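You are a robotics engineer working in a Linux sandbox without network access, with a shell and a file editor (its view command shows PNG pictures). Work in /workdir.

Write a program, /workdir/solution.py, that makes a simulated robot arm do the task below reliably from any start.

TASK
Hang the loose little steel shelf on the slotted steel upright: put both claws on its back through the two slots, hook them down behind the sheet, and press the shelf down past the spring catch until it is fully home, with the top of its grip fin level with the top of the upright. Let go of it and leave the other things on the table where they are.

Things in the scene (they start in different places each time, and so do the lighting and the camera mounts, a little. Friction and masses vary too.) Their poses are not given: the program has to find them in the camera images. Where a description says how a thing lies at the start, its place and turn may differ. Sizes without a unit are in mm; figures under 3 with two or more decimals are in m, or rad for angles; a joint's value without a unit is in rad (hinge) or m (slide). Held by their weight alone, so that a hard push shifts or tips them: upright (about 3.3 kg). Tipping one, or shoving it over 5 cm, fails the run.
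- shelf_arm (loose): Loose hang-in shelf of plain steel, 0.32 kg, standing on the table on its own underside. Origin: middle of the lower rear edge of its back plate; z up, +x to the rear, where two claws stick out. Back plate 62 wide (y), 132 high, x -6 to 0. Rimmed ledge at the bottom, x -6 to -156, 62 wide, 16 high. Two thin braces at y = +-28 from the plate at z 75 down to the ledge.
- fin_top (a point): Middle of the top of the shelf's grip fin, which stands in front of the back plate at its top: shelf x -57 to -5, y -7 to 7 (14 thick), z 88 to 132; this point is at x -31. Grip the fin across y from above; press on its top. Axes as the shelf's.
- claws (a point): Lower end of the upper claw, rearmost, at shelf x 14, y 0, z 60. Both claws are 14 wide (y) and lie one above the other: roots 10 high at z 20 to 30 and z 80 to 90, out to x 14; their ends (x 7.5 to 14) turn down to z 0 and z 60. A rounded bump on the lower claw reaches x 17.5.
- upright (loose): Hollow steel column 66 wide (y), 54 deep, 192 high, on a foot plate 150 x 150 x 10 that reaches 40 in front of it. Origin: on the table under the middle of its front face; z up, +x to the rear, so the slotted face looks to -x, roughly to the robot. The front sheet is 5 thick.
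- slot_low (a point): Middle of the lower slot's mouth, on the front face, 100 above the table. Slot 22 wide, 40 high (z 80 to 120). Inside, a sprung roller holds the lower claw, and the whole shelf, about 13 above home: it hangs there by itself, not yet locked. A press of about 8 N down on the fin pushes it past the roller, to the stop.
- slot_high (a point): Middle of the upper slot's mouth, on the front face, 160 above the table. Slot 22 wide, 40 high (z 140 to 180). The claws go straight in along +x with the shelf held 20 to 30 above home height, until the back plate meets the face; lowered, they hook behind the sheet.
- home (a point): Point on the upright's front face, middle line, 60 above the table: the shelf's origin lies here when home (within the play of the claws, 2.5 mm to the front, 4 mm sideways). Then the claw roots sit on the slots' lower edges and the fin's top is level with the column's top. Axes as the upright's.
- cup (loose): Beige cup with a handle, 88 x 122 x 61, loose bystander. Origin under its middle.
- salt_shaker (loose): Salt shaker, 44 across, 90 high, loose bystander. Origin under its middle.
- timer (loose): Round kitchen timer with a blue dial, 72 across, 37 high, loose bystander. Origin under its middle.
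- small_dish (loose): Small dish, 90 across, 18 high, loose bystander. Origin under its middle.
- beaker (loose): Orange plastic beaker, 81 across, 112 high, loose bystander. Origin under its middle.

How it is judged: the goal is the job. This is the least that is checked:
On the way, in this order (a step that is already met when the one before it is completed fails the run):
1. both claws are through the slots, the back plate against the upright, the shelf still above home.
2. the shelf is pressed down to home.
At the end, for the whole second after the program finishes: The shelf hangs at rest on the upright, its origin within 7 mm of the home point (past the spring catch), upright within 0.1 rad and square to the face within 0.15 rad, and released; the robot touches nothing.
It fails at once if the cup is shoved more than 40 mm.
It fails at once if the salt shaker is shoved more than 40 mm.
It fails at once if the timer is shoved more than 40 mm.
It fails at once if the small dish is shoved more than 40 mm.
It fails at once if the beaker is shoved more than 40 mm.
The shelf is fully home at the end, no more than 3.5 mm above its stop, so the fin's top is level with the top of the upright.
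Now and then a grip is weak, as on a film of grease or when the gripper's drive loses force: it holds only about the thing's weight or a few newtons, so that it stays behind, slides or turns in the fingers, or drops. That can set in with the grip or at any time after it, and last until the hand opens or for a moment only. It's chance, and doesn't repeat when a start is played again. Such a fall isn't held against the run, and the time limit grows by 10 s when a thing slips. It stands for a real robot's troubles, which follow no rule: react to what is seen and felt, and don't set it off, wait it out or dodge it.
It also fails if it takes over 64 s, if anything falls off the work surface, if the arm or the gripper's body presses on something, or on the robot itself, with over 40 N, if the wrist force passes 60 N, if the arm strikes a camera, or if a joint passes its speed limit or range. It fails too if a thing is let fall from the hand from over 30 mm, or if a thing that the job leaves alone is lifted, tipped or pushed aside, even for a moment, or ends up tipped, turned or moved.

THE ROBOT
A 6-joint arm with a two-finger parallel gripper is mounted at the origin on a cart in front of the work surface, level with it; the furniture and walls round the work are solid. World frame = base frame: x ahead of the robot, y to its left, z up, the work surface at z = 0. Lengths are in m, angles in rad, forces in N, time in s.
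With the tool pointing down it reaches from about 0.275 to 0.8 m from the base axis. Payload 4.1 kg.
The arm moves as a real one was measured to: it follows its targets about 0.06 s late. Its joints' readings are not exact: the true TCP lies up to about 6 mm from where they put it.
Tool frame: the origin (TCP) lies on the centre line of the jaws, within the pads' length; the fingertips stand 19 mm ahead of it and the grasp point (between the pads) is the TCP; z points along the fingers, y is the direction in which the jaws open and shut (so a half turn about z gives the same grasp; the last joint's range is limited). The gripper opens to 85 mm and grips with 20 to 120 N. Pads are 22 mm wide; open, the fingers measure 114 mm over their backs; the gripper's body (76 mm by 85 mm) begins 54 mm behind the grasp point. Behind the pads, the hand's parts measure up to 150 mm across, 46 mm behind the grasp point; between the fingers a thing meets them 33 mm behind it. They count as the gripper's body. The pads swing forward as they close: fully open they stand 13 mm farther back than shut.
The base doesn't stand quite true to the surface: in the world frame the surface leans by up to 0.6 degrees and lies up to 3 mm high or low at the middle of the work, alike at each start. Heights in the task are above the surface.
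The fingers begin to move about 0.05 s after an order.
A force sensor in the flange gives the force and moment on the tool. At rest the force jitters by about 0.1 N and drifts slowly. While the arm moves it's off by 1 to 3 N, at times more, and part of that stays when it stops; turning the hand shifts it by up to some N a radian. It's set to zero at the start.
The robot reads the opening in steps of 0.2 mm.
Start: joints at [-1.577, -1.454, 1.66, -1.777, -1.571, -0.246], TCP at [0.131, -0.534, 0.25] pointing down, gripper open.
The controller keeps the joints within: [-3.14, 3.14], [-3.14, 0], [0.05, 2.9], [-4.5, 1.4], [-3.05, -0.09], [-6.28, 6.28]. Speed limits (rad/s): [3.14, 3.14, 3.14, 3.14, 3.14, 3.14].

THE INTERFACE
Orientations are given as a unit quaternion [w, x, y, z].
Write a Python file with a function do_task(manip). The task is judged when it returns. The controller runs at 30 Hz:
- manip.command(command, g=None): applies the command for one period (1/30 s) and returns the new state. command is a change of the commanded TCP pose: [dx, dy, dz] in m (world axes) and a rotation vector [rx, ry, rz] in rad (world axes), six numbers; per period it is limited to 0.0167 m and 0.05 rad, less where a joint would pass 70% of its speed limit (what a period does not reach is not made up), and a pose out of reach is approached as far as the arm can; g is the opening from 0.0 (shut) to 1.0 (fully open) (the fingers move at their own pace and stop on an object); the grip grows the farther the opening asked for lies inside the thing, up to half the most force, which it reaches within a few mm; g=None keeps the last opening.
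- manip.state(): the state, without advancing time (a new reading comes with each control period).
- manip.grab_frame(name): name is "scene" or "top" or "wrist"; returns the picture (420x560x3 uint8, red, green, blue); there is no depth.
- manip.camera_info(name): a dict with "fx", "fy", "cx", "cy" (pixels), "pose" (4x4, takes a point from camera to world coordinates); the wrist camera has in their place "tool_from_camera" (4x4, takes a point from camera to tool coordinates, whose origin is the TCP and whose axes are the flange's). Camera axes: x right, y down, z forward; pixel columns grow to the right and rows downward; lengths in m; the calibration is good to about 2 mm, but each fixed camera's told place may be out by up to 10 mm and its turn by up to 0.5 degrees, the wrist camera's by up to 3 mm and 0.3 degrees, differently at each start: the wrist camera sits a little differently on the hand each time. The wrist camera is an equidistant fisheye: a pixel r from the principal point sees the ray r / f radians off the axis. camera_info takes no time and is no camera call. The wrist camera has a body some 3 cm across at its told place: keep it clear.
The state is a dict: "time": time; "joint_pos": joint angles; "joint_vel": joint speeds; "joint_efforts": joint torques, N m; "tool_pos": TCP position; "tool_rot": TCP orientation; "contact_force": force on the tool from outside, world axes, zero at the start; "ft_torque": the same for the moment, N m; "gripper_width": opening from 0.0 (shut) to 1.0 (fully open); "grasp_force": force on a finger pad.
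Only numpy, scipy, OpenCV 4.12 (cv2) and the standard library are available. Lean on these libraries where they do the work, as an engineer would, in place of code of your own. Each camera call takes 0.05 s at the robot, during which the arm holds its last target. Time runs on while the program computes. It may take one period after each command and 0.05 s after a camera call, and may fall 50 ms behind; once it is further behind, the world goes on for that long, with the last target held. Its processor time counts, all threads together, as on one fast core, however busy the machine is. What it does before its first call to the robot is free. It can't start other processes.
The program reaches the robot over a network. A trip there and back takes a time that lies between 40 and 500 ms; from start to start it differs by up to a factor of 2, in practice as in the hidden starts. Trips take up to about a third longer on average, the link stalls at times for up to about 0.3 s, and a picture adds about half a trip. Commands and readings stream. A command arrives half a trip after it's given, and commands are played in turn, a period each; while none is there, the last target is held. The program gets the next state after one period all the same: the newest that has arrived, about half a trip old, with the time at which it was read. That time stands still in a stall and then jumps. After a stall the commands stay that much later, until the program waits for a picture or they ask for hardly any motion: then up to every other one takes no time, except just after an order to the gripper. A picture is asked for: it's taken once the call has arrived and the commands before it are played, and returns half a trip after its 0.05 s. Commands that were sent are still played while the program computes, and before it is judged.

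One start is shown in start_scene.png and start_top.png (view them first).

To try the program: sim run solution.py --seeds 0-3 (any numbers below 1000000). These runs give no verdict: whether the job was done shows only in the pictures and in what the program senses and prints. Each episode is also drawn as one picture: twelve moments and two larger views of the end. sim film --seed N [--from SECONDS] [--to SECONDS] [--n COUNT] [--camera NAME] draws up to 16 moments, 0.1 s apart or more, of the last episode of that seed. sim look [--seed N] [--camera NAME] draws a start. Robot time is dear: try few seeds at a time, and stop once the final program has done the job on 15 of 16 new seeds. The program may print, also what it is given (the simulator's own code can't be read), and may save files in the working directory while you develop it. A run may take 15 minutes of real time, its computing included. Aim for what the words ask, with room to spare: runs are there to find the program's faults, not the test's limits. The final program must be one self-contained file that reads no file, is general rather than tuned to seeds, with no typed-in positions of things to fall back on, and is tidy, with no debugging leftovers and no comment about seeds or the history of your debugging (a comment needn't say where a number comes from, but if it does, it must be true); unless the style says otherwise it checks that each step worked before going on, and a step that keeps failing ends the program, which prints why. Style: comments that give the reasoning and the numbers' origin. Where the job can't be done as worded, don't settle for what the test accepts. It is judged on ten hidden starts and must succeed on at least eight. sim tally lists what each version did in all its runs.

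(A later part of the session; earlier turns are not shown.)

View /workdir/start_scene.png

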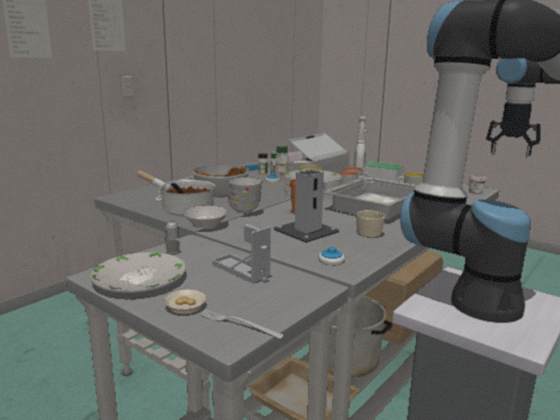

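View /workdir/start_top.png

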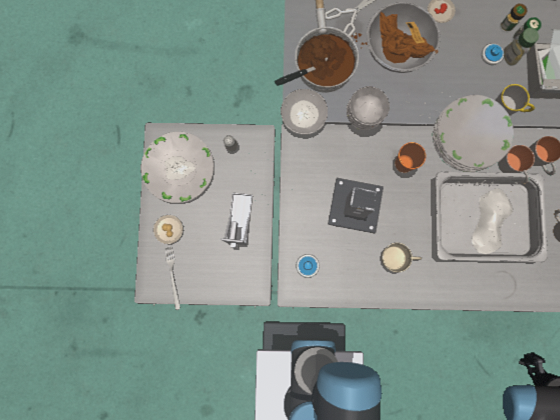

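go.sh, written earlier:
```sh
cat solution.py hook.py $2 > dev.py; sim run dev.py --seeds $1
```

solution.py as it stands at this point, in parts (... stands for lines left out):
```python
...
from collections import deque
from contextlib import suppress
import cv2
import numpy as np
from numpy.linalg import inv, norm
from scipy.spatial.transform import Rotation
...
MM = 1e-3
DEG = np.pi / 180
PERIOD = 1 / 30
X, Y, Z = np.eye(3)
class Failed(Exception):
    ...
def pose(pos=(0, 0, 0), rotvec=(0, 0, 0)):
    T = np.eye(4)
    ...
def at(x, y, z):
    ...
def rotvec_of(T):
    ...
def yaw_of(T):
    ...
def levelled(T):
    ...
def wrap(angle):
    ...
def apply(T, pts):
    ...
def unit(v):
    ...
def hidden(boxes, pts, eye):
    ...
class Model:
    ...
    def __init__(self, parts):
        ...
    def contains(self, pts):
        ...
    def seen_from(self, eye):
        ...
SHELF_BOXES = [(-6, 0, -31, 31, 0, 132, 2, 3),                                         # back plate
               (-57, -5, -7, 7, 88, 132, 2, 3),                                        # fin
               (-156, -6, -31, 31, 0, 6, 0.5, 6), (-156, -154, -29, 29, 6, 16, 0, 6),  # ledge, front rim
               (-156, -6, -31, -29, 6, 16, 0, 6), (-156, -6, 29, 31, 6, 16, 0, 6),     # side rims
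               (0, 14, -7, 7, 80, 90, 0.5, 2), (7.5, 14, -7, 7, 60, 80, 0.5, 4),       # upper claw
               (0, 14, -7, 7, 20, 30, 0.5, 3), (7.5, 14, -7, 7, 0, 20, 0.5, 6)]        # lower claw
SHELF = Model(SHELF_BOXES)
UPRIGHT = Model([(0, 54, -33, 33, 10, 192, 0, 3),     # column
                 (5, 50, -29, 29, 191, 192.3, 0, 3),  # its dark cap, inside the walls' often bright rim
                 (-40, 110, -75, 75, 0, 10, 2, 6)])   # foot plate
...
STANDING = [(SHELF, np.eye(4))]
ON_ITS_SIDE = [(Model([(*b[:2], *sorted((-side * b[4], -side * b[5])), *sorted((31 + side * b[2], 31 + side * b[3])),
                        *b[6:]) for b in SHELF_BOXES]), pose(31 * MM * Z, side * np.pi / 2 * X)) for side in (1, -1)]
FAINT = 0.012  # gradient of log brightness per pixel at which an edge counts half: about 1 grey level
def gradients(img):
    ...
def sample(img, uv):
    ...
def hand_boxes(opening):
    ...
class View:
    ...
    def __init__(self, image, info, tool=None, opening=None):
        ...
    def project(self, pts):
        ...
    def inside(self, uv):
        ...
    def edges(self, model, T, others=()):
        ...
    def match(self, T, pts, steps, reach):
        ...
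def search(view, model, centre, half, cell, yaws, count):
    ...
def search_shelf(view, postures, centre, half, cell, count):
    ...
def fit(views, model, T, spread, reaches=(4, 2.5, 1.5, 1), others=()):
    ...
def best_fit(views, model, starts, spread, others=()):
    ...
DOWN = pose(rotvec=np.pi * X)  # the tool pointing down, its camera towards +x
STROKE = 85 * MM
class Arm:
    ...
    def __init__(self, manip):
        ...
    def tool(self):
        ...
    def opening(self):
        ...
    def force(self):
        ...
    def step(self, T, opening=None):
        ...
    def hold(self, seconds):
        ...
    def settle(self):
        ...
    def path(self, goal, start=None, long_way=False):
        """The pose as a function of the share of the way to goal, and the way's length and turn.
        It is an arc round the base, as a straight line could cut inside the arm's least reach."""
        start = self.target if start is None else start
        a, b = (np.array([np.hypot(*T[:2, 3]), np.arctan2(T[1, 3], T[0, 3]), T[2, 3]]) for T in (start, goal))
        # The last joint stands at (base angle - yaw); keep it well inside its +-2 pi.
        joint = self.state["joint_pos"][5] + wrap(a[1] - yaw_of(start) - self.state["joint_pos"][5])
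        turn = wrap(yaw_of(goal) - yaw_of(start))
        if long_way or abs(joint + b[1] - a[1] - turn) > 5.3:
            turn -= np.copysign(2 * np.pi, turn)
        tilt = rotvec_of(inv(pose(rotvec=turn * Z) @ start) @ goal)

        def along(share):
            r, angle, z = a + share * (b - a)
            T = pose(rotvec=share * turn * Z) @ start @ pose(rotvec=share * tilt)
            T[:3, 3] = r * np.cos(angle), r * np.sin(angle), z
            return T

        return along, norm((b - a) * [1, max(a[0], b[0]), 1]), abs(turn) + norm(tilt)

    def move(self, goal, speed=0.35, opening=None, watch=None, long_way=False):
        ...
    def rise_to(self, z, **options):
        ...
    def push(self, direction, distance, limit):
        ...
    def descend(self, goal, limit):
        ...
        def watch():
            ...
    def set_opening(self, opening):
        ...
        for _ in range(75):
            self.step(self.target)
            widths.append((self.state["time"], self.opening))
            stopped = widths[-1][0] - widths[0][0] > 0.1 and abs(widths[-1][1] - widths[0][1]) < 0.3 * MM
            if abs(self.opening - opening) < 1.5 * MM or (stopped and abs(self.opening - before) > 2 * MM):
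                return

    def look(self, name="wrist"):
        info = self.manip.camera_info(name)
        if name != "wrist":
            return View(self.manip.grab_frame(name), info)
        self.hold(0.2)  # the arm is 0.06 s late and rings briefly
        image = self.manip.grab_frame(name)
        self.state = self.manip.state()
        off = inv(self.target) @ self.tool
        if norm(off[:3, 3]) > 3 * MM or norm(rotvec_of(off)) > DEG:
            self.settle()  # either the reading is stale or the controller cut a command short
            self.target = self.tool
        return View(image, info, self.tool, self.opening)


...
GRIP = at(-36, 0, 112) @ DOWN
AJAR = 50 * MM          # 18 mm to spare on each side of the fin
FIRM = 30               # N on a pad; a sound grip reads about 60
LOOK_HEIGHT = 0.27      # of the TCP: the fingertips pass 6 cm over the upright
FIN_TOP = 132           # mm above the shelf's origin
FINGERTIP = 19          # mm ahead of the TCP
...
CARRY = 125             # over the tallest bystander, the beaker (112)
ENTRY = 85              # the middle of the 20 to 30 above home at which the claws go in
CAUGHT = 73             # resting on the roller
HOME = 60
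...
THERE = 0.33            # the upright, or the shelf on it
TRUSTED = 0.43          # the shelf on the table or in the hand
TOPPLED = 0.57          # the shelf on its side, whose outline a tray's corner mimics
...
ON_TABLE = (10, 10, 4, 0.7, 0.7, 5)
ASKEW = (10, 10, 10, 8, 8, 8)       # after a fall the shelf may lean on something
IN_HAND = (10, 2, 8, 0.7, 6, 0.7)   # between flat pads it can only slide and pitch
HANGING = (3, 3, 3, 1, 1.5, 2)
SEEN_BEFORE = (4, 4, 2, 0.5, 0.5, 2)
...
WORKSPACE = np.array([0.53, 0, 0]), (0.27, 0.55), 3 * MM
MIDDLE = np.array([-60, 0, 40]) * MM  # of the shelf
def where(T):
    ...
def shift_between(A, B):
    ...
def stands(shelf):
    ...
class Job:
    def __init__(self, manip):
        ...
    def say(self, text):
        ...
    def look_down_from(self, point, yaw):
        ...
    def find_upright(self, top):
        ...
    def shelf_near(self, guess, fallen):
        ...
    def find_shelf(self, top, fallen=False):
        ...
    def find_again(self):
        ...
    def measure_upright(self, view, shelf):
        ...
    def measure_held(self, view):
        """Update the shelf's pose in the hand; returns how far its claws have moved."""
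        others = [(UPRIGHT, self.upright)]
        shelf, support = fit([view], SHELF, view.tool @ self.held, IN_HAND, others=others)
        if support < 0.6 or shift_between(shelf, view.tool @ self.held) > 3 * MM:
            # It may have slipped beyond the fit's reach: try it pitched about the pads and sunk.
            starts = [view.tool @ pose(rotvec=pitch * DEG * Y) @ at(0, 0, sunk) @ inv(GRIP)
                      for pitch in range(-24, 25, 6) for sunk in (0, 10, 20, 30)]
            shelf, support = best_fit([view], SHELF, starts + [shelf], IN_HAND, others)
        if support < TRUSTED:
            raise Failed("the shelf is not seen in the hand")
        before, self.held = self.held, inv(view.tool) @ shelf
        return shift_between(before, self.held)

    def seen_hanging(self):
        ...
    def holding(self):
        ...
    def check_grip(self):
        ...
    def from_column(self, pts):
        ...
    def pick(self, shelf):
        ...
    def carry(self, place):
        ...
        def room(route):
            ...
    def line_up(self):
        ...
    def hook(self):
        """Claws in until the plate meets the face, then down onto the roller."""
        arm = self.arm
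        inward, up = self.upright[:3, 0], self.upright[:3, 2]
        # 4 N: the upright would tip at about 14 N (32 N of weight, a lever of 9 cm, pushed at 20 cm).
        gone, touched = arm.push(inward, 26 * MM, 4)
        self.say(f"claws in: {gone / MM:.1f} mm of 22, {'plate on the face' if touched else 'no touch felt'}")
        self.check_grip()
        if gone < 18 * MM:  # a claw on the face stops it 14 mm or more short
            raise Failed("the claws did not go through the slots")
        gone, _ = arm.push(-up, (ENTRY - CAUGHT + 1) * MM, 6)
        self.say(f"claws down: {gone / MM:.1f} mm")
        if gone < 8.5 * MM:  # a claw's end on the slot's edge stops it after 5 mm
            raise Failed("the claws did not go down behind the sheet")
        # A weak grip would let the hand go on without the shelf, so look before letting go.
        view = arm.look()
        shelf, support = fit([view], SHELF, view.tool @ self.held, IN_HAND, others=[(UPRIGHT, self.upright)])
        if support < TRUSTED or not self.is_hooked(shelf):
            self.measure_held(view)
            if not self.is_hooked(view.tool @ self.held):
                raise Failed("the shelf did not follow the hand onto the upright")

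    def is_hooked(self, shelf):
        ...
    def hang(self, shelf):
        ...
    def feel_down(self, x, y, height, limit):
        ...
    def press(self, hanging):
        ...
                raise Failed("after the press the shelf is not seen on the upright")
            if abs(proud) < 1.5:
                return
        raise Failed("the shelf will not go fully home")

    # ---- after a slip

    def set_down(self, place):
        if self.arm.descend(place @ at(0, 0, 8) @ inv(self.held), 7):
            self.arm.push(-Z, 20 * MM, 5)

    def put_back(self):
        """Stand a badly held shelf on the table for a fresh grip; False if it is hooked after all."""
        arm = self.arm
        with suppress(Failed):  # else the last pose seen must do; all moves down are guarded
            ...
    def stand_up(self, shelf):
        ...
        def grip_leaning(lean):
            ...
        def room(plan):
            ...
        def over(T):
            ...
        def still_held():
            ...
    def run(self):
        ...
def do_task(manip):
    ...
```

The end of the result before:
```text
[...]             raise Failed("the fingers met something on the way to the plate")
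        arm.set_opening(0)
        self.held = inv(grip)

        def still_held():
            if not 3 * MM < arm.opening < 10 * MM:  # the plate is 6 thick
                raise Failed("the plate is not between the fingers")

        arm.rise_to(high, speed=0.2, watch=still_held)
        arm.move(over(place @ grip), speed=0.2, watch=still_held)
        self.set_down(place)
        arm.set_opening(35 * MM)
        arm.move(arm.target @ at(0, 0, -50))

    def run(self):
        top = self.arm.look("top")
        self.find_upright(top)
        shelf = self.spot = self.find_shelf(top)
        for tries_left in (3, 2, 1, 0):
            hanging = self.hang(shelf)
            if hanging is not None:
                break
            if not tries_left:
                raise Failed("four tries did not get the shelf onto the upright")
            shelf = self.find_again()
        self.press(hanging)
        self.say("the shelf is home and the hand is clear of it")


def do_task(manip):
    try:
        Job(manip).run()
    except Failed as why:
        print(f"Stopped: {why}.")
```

```bash
cd /workdir; cat > ed.py <<'E'
s=open('solution.py').read()
def rep(a,b):
    global s
    assert a in s,a
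    s=s.replace(a,b)
rep('''        # The last joint stands at (base angle - yaw); keep it well inside its +-2 pi.
        joint = self.state["joint_pos"][5] + wrap(a[1] - yaw_of(start) - self.state["joint_pos"][5])
        turn = wrap(yaw_of(goal) - yaw_of(start))
        if long_way or abs(joint + b[1] - a[1] - turn) > 5.3:
            turn -= np.copysign(2 * np.pi, turn)
''','''        turn = wrap(yaw_of(goal) - yaw_of(start))
        if long_way:
            turn -= np.copysign(2 * np.pi, turn)
        # The last joint stands near (base angle - yaw). A large turn that would take it within
        # 1 rad of its end at 2 pi goes the other way round, which leaves room for the small ones.
        joint = self.state["joint_pos"][5] + wrap(a[1] - yaw_of(start) - self.state["joint_pos"][5])
        if abs(turn) > 0.3 and abs(joint + b[1] - a[1] - turn) > 2 * np.pi - 1:
            turn -= np.copysign(2 * np.pi, turn)
''')
rep("about 14 N (32 N of weight, a lever of 9 cm,","about 13 N (32 N of weight, a lever of 8 cm,")
rep('''            # It may have slipped beyond the fit's reach: try it pitched about the pads and sunk.
''','''            # Held still it scores over 0.6, so it may have slipped beyond the fit's reach:
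            # try it pitched about the pads, and sunk.
''')
rep('''    def look(self, name="wrist"):
''','''    def look(self, name="wrist"):
        """A picture; the wrist camera's is taken at rest and paired with the pose read with it."""
''')
rep('''    def set_down(self, place):
''','''    def set_down(self, place):
        """Lower the held shelf onto place until the table takes its weight."""
''')
open('solution.py','w').write(s)
E
python3 ed.py; sim run solution.py --seeds 100-107
```

```text
seed 100: ran (30.49 s, 0.98 s of it while the program computed)
  peaks (forces smoothed over 0.04 s; joint_speed as a share of its limit): {'wrist_N': 23.11, 'joint_speed': 0.51}
  printed:
      3.3 s  upright at (615, -117) mm, turned -12 deg, support 0.59
      7.2 s  shelf at (492, 162) mm, turned -82 deg, support 0.67
     16.9 s  claws in: 22.2 mm of 22, plate on the face
     18.2 s  claws down: 12.7 mm
     28.0 s  pressed: the fin's top is -0.9 mm from the upright's
     29.1 s  the shelf is home and the hand is clear of it
seed 101: ran (31.91 s, 0.97 s of it while the program computed)
  peaks (forces smoothed over 0.04 s; joint_speed as a share of its limit): {'wrist_N': 23.07, 'joint_speed': 0.2}
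  printed:
      3.6 s  upright at (612, -61) mm, turned -3 deg, support 0.84
      7.3 s  shelf at (550, 324) mm, turned 63 deg, support 0.69
     17.8 s  claws in: 22.3 mm of 22, plate on the face
     19.2 s  claws down: 12.7 mm
     29.4 s  pressed: the fin's top is -0.9 mm from the upright's
     30.5 s  the shelf is home and the hand is clear of it
seed 102: ran (28.24 s, 0.97 s of it while the program computed)
  peaks (forces smoothed over 0.04 s; joint_speed as a share of its limit): {'wrist_N': 20.73, 'joint_speed': 0.22}
  printed:
      3.5 s  upright at (649, -156) mm, turned -7 deg, support 0.59
      6.4 s  shelf at (518, -191) mm, turned -2 deg, support 0.68
     14.6 s  claws in: 22.3 mm of 22, plate on the face
     16.0 s  claws down: 12.7 mm
     25.8 s  pressed: the fin's top is -0.8 mm from the upright's
     26.8 s  the shelf is home and the hand is clear of it
seed 103: ran (33.71 s, 0.97 s of it while the program computed)
  peaks (forces smoothed over 0.04 s; joint_speed as a share of its limit): {'wrist_N': 21.64, 'joint_speed': 0.37}
  printed:
      3.6 s  upright at (637, -97) mm, turned 5 deg, support 0.81
      9.2 s  shelf at (434, -136) mm, turned 144 deg, support 0.70
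     19.7 s  claws in: 22.5 mm of 22, plate on the face
     21.1 s  claws down: 12.6 mm
     31.2 s  pressed: the fin's top is -0.8 mm from the upright's
     32.3 s  the shelf is home and the hand is clear of it
seed 104: ran (32.56 s, 0.98 s of it while the program computed)
  peaks (forces smoothed over 0.04 s; joint_speed as a share of its limit): {'wrist_N': 20.39, 'joint_speed': 0.51}
  printed:
      4.1 s  upright at (682, -8) mm, turned 7 deg, support 0.82
      7.6 s  shelf at (511, 188) mm, turned -45 deg, support 0.60
     17.4 s  claws in: 22.6 mm of 22, plate on the face
     18.9 s  claws down: 12.4 mm
     30.0 s  pressed: the fin's top is -0.8 mm from the upright's
     31.1 s  the shelf is home and the hand is clear of it
seed 105: ran (31.41 s, 1.32 s of it while the program computed)
  peaks (forces smoothed over 0.04 s; joint_speed as a share of its limit): {'wrist_N': 21.97, 'joint_speed': 0.22}
  printed:
      4.1 s  upright at (647, 22) mm, turned 1 deg, support 0.66
      7.5 s  shelf at (505, -256) mm, turned 2 deg, support 0.65
     17.8 s  claws in: 22.6 mm of 22, plate on the face
     19.0 s  claws down: 12.6 mm
     28.9 s  pressed: the fin's top is -0.8 mm from the upright's
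     30.0 s  the shelf is home and the hand is clear of it
seed 106: ran (30.67 s, 0.92 s of it while the program computed)
  peaks (forces smoothed over 0.04 s; joint_speed as a share of its limit): {'wrist_N': 20.57, 'joint_speed': 0.22}
  printed:
      3.8 s  upright at (668, -71) mm, turned 15 deg, support 0.62
      6.9 s  shelf at (491, -245) mm, turned 15 deg, support 0.69
     16.2 s  claws in: 22.2 mm of 22, plate on the face
     17.6 s  claws down: 12.7 mm
     28.2 s  pressed: the fin's top is -0.7 mm from the upright's
     29.3 s  the shelf is home and the hand is clear of it
seed 107: ran (28.84 s, 0.96 s of it while the program computed)
  peaks (forces smoothed over 0.04 s; joint_speed as a share of its limit): {'wrist_N': 20.72, 'joint_speed': 0.33}
  printed:
      3.4 s  upright at (652, -130) mm, turned 8 deg, support 0.81
      6.3 s  shelf at (468, -134) mm, turned 28 deg, support 0.70
     14.7 s  claws in: 22.2 mm of 22, plate on the face
     16.1 s  claws down: 12.9 mm
     26.3 s  pressed: the fin's top is -0.6 mm from the upright's
     27.4 s  the shelf is home and the hand is clear of it
seed 100 drawn, picture: /workdir/pics/film_31_100.png
seed 101 drawn, picture: /workdir/pics/film_31_101.png
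seed 102 drawn, picture: /workdir/pics/film_31_102.png
seed 103 drawn, picture: /workdir/pics/film_31_103.png
seed 104 drawn, picture: /workdir/pics/film_31_104.png
seed 105 drawn, picture: /workdir/pics/film_31_105.png
seed 106 drawn, picture: /workdir/pics/film_31_106.png
seed 107 drawn, picture: /workdir/pics/film_31_107.png
8 run
```

```bash
cd /workdir; sim run solution.py --seeds 108-115; python3 - <<'E'
import cv2,glob,subprocess,numpy as np
ims=[]
for s in range(100,116):
    f=cv2.imread(sorted(glob.glob(f'pics/film_*_{s}.png'))[-1]);end=cv2.resize(f[675:,600:],(560,420),interpolation=cv2.INTER_AREA)
    p=subprocess.run(f'sim look --seed {s} --camera top',shell=True,capture_output=True,text=True).stdout.split()[1]
    st=cv2.imread(p);b=cv2.addWeighted(st,.5,end,.5,0)[100:310,130:450]
    ims.append(cv2.resize(b,None,fx=1.5,fy=1.5,interpolation=cv2.INTER_CUBIC))
cv2.imwrite('d/m.png',np.vstack([np.hstack(ims[i*4:i*4+4]) for i in range(4)]))
E
```

View /workdir/d/m.png

View /workdir/pics/film_31_103.png

```text
seed 108: ran (29.66 s, 0.99 s of it while the program computed)
  peaks (forces smoothed over 0.04 s; joint_speed as a share of its limit): {'wrist_N': 23.59, 'joint_speed': 0.47}
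  printed:
      3.3 s  upright at (607, -118) mm, turned -3 deg, support 0.83
      6.7 s  shelf at (485, -223) mm, turned 47 deg, support 0.67
     15.5 s  claws in: 22.5 mm of 22, plate on the face
     16.9 s  claws down: 12.6 mm
     27.2 s  pressed: the fin's top is -0.8 mm from the upright's
     28.2 s  the shelf is home and the hand is clear of it
seed 109: ran (34.49 s, 1.34 s of it while the program computed)
  peaks (forces smoothed over 0.04 s; joint_speed as a share of its limit): {'wrist_N': 21.96, 'joint_speed': 0.42}
  printed:
      3.3 s  upright at (642, -124) mm, turned -6 deg, support 0.76
      9.7 s  shelf at (474, 279) mm, turned 178 deg, support 0.69
     21.2 s  claws in: 22.4 mm of 22, plate on the face
     22.5 s  claws down: 12.8 mm
     32.0 s  pressed: the fin's top is -0.8 mm from the upright's
     33.1 s  the shelf is home and the hand is clear of it
seed 110: ran (34.22 s, 0.93 s of it while the program computed)
  peaks (forces smoothed over 0.04 s; joint_speed as a share of its limit): {'wrist_N': 22.26, 'joint_speed': 0.2}
  printed:
      3.4 s  upright at (631, -108) mm, turned 1 deg, support 0.88
      7.6 s  shelf at (479, 305) mm, turned 8 deg, support 0.61
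     19.1 s  claws in: 22.2 mm of 22, plate on the face
     20.5 s  claws down: 12.7 mm
     31.7 s  pressed: the fin's top is -0.7 mm from the upright's
     32.8 s  the shelf is home and the hand is clear of it
seed 111: ran (34.24 s, 0.98 s of it while the program computed)
  peaks (forces smoothed over 0.04 s; joint_speed as a share of its limit): {'wrist_N': 22.38, 'joint_speed': 0.45}
  printed:
      3.5 s  upright at (631, -63) mm, turned 6 deg, support 0.58
      8.9 s  shelf at (401, 208) mm, turned -120 deg, support 0.60
     19.6 s  claws in: 22.3 mm of 22, plate on the face
     21.1 s  claws down: 12.5 mm
     31.7 s  pressed: the fin's top is -0.5 mm from the upright's
     32.8 s  the shelf is home and the hand is clear of it
seed 112: ran (32.33 s, 0.93 s of it while the program computed)
  peaks (forces smoothed over 0.04 s; joint_speed as a share of its limit): {'wrist_N': 22.14, 'joint_speed': 0.22}
  printed:
      3.9 s  upright at (644, -38) mm, turned -1 deg, support 0.73
      7.2 s  shelf at (484, -232) mm, turned -9 deg, support 0.71
     17.0 s  claws in: 22.1 mm of 22, plate on the face
     18.5 s  claws down: 12.6 mm
     29.8 s  pressed: the fin's top is -0.8 mm from the upright's
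     30.9 s  the shelf is home and the hand is clear of it
seed 113: ran (30.21 s, 0.95 s of it while the program computed)
  peaks (forces smoothed over 0.04 s; joint_speed as a share of its limit): {'wrist_N': 21.06, 'joint_speed': 0.42}
  printed:
      3.6 s  upright at (653, -91) mm, turned -3 deg, support 0.81
      7.9 s  shelf at (483, -183) mm, turned 87 deg, support 0.68
     16.8 s  claws in: 22.4 mm of 22, plate on the face
     18.0 s  claws down: 12.9 mm
     27.8 s  pressed: the fin's top is -0.9 mm from the upright's
     28.8 s  the shelf is home and the hand is clear of it
seed 114: ran (32.51 s, 0.95 s of it while the program computed)
  peaks (forces smoothed over 0.04 s; joint_speed as a share of its limit): {'wrist_N': 21.22, 'joint_speed': 0.21}
  printed:
      3.5 s  upright at (651, -77) mm, turned 7 deg, support 0.79
      7.4 s  shelf at (526, 243) mm, turned 2 deg, support 0.70
     18.1 s  claws in: 22.5 mm of 22, plate on the face
     19.6 s  claws down: 12.2 mm
     30.0 s  pressed: the fin's top is -0.7 mm from the upright's
     31.1 s  the shelf is home and the hand is clear of it
seed 115: ran (28.75 s, 0.94 s of it while the program computed)
  peaks (forces smoothed over 0.04 s; joint_speed as a share of its limit): {'wrist_N': 24.45, 'joint_speed': 0.22}
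  printed:
      3.1 s  upright at (568, -165) mm, turned -4 deg, support 0.56
      6.0 s  shelf at (485, -280) mm, turned -3 deg, support 0.68
     14.8 s  claws in: 22.2 mm of 22, plate on the face
     16.3 s  claws down: 12.6 mm
     26.3 s  pressed: the fin's top is -0.5 mm from the upright's
     27.3 s  the shelf is home and the hand is clear of it
seed 108 drawn, picture: /workdir/pics/film_39_108.png
seed 109 drawn, picture: /workdir/pics/film_39_109.png
seed 110 drawn, picture: /workdir/pics/film_39_110.png
seed 111 drawn, picture: /workdir/pics/film_39_111.png
seed 112 drawn, picture: /workdir/pics/film_39_112.png
seed 113 drawn, picture: /workdir/pics/film_39_113.png
seed 114 drawn, picture: /workdir/pics/film_39_114.png
seed 115 drawn, picture: /workdir/pics/film_39_115.png
8 run
```

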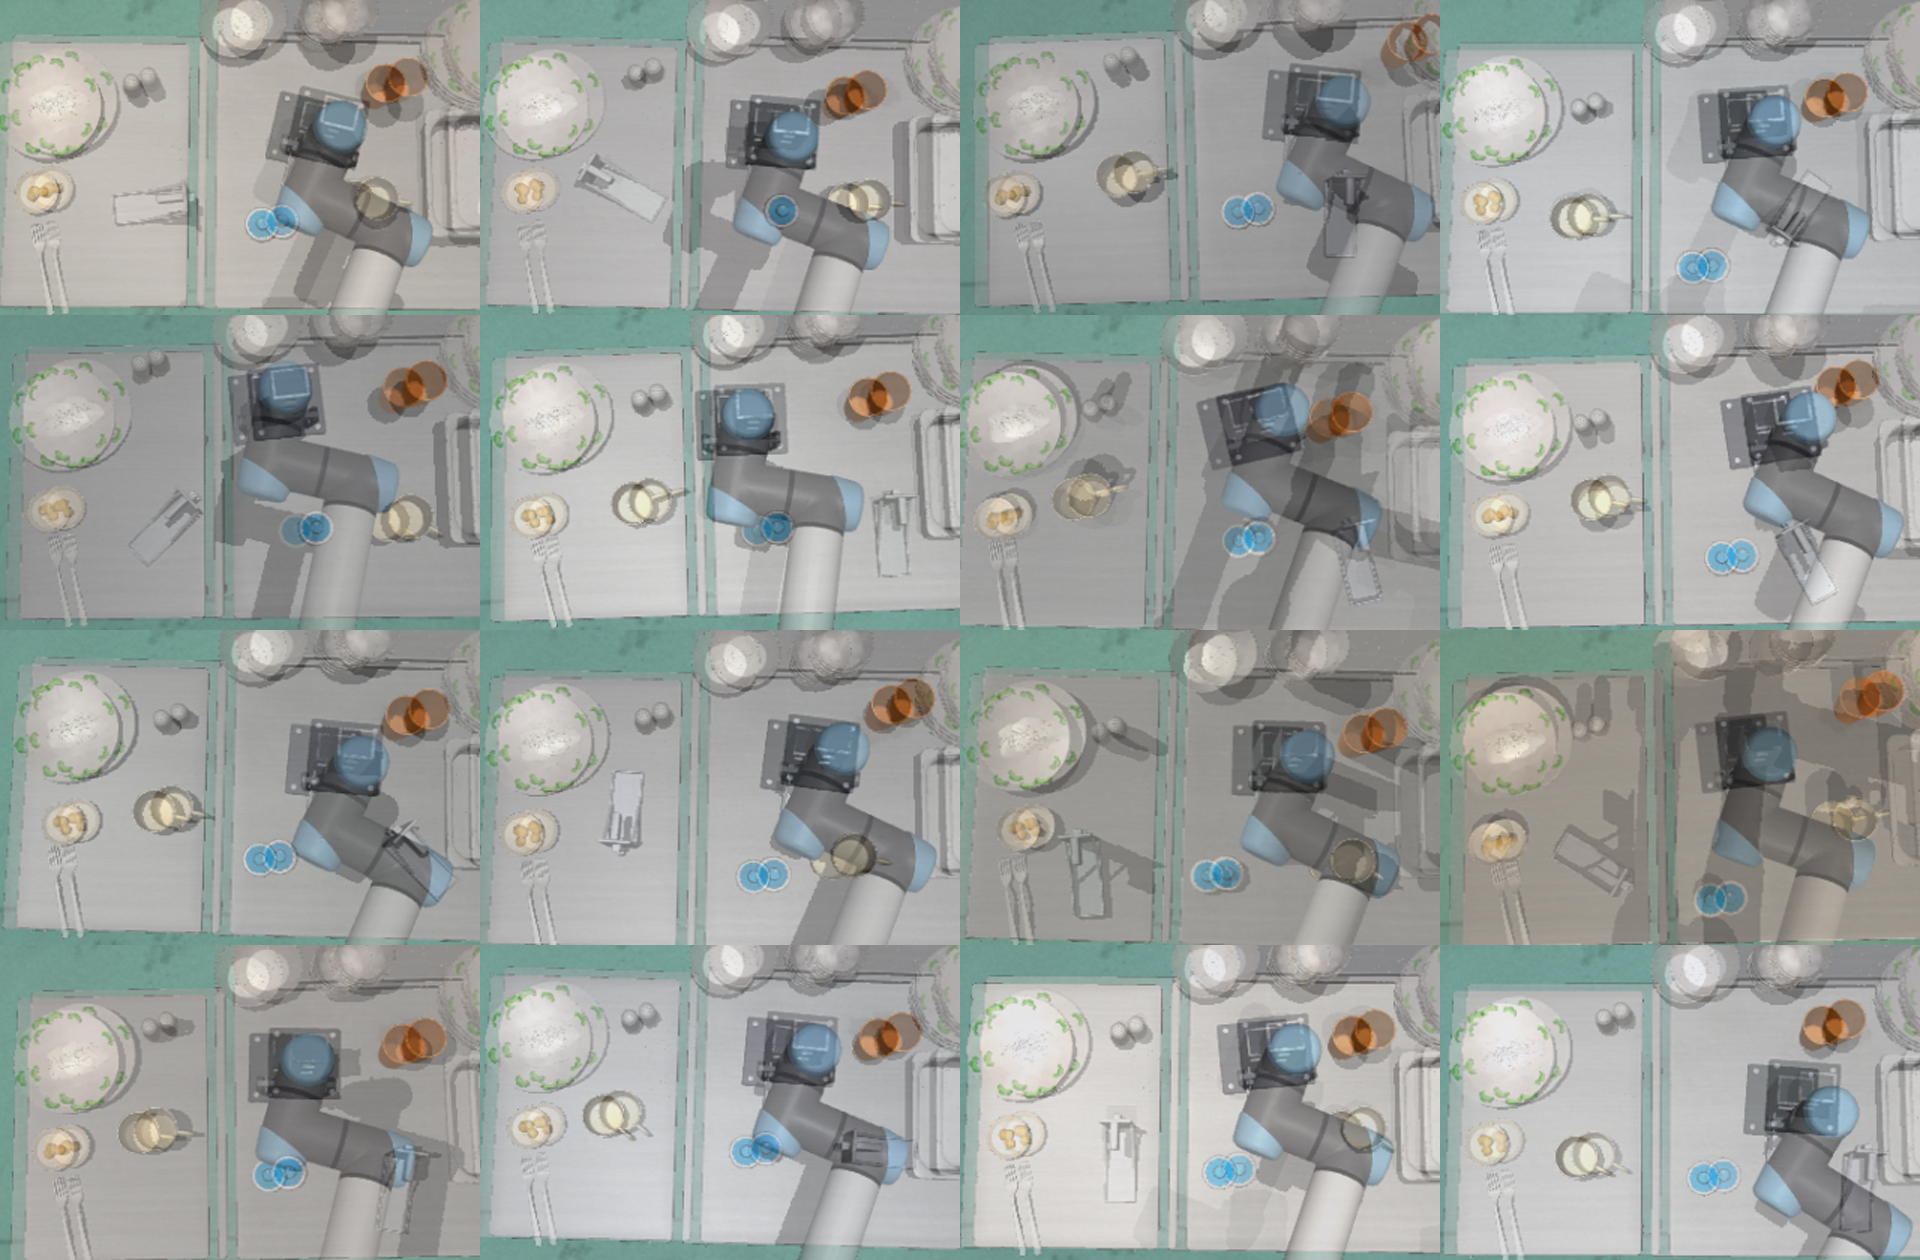

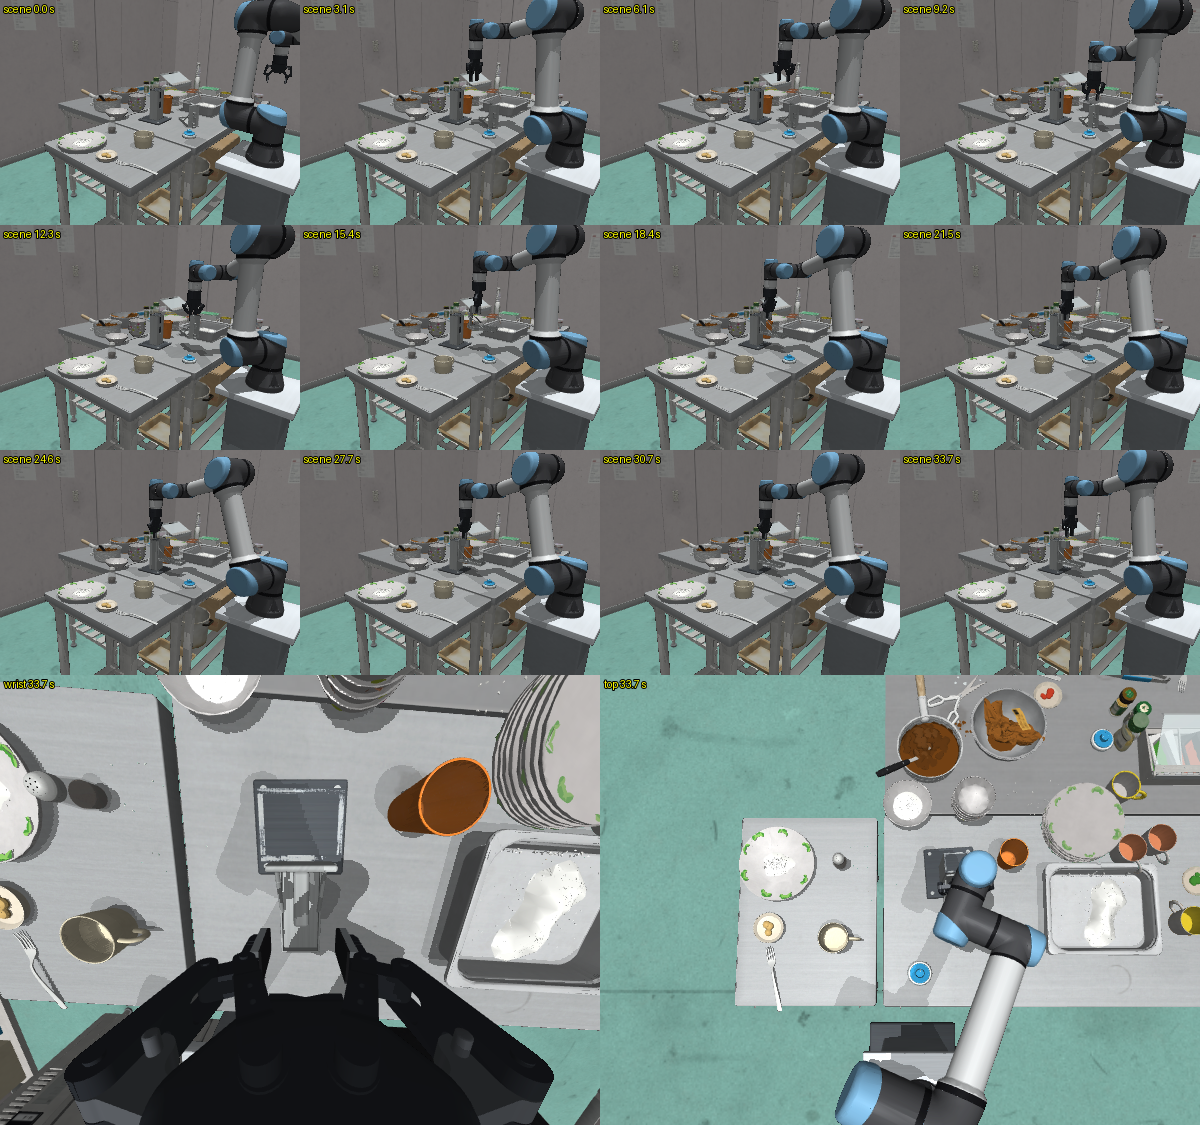

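```bash
cd /workdir; python3 - <<'E'
import cv2,glob,numpy as np
ims=[]
for s in range(100,116):
    f=cv2.imread(sorted(glob.glob(f'pics/film_*_{s}.png'))[-1]);a=f[:225,:300];b=f[450:675,900:]
    ga,gb=[cv2.cvtColor(x,cv2.COLOR_BGR2GRAY) for x in(a,b)]
    ims.append(cv2.resize(np.dstack([gb,gb,ga])[70:180,40:230],None,fx=2.6,fy=2.6,interpolation=cv2.INTER_CUBIC))
cv2.imwrite('d/m.png',np.vstack([np.hstack(ims[i*4:i*4+4]) for i in range(4)]))
E
sim tally | tail -20; mkdir -p dev_files; mv p0.py p1.py t*.py vis.py dbg.py lg.py ed.py hook.py inj.* dev.py go.sh dev_files/; grep -n "open(\|seed\|pickle" solution.py; wc -l solution.py
```

View /workdir/d/m.png

```text
version 1, p0.py: 1 runs, on seeds 0; peak wrist force 1 N, highest fall 0 mm, largest shift of a thing to be left alone 0 mm
version 2, p1.py: 1 runs, on seeds 0; peak wrist force 3 N, highest fall 0 mm, largest shift of a thing to be left alone 0 mm
version 3, dev.py: 1 runs, on seeds 0; peak wrist force 9 N, highest fall 2 mm, largest shift of a thing to be left alone 0 mm
version 4, dev.py: 3 runs, on seeds 1-3; peak wrist force 23 N, highest fall 2 mm, largest shift of a thing to be left alone 0 mm
version 5, dev.py: 3 runs, on seeds 4-6; peak wrist force 22 N, highest fall 101 mm, largest shift of a thing to be left alone 14 mm
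version 6, dev.py: 8 runs, on seeds 7-14; peak wrist force 25 N, highest fall 3 mm, largest shift of a thing to be left alone 0 mm
version 7, dev.py: 3 runs, on seeds 6-8; peak wrist force 24 N, highest fall 101 mm, largest shift of a thing to be left alone 0 mm
version 8, dev.py: 3 runs, on seeds 15-17; peak wrist force 21 N, highest fall 4 mm, largest shift of a thing to be left alone 1 mm
version 9, solution.py as it stands: 16 runs, on seeds 100-115; peak wrist force 24 N, highest fall 2 mm, largest shift of a thing to be left alone 0 mm
857 solution.py
```

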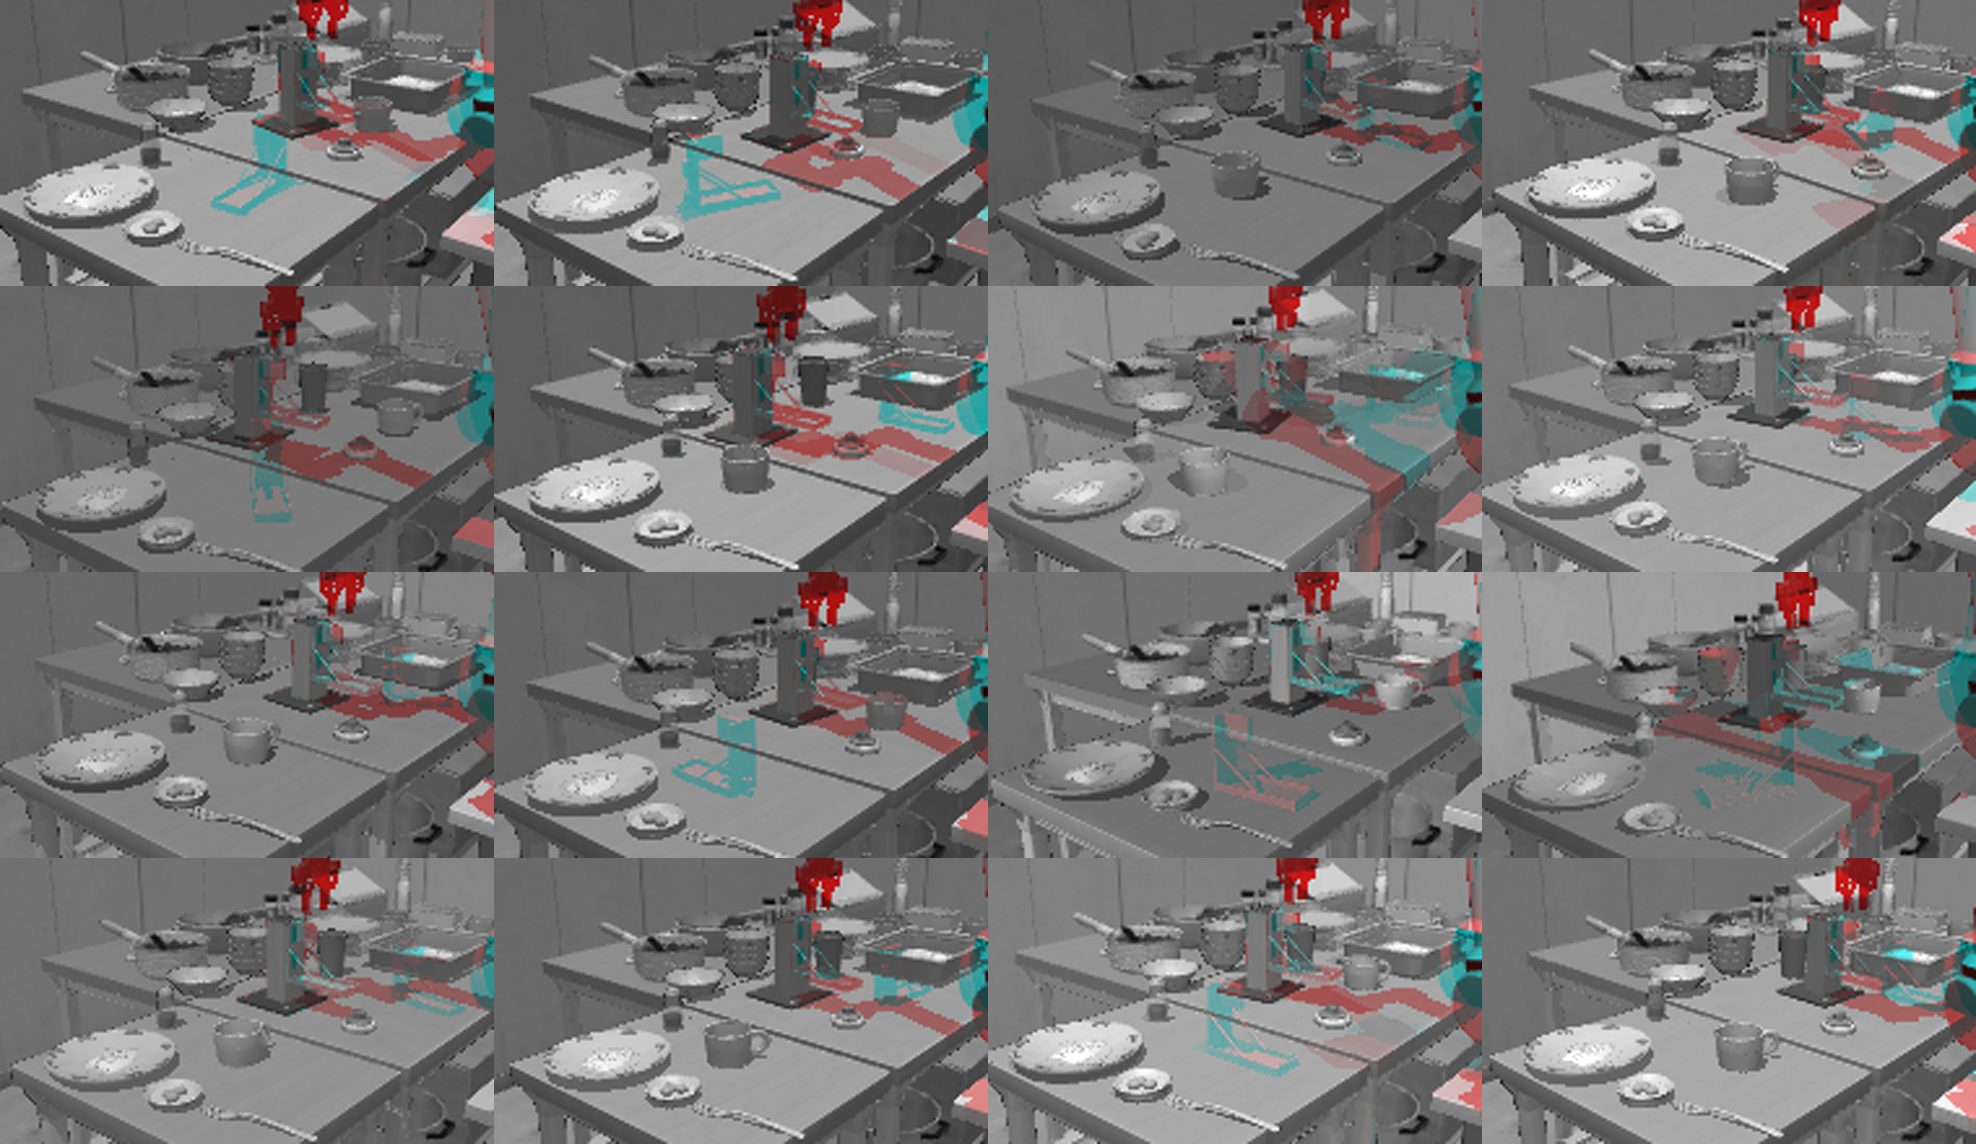

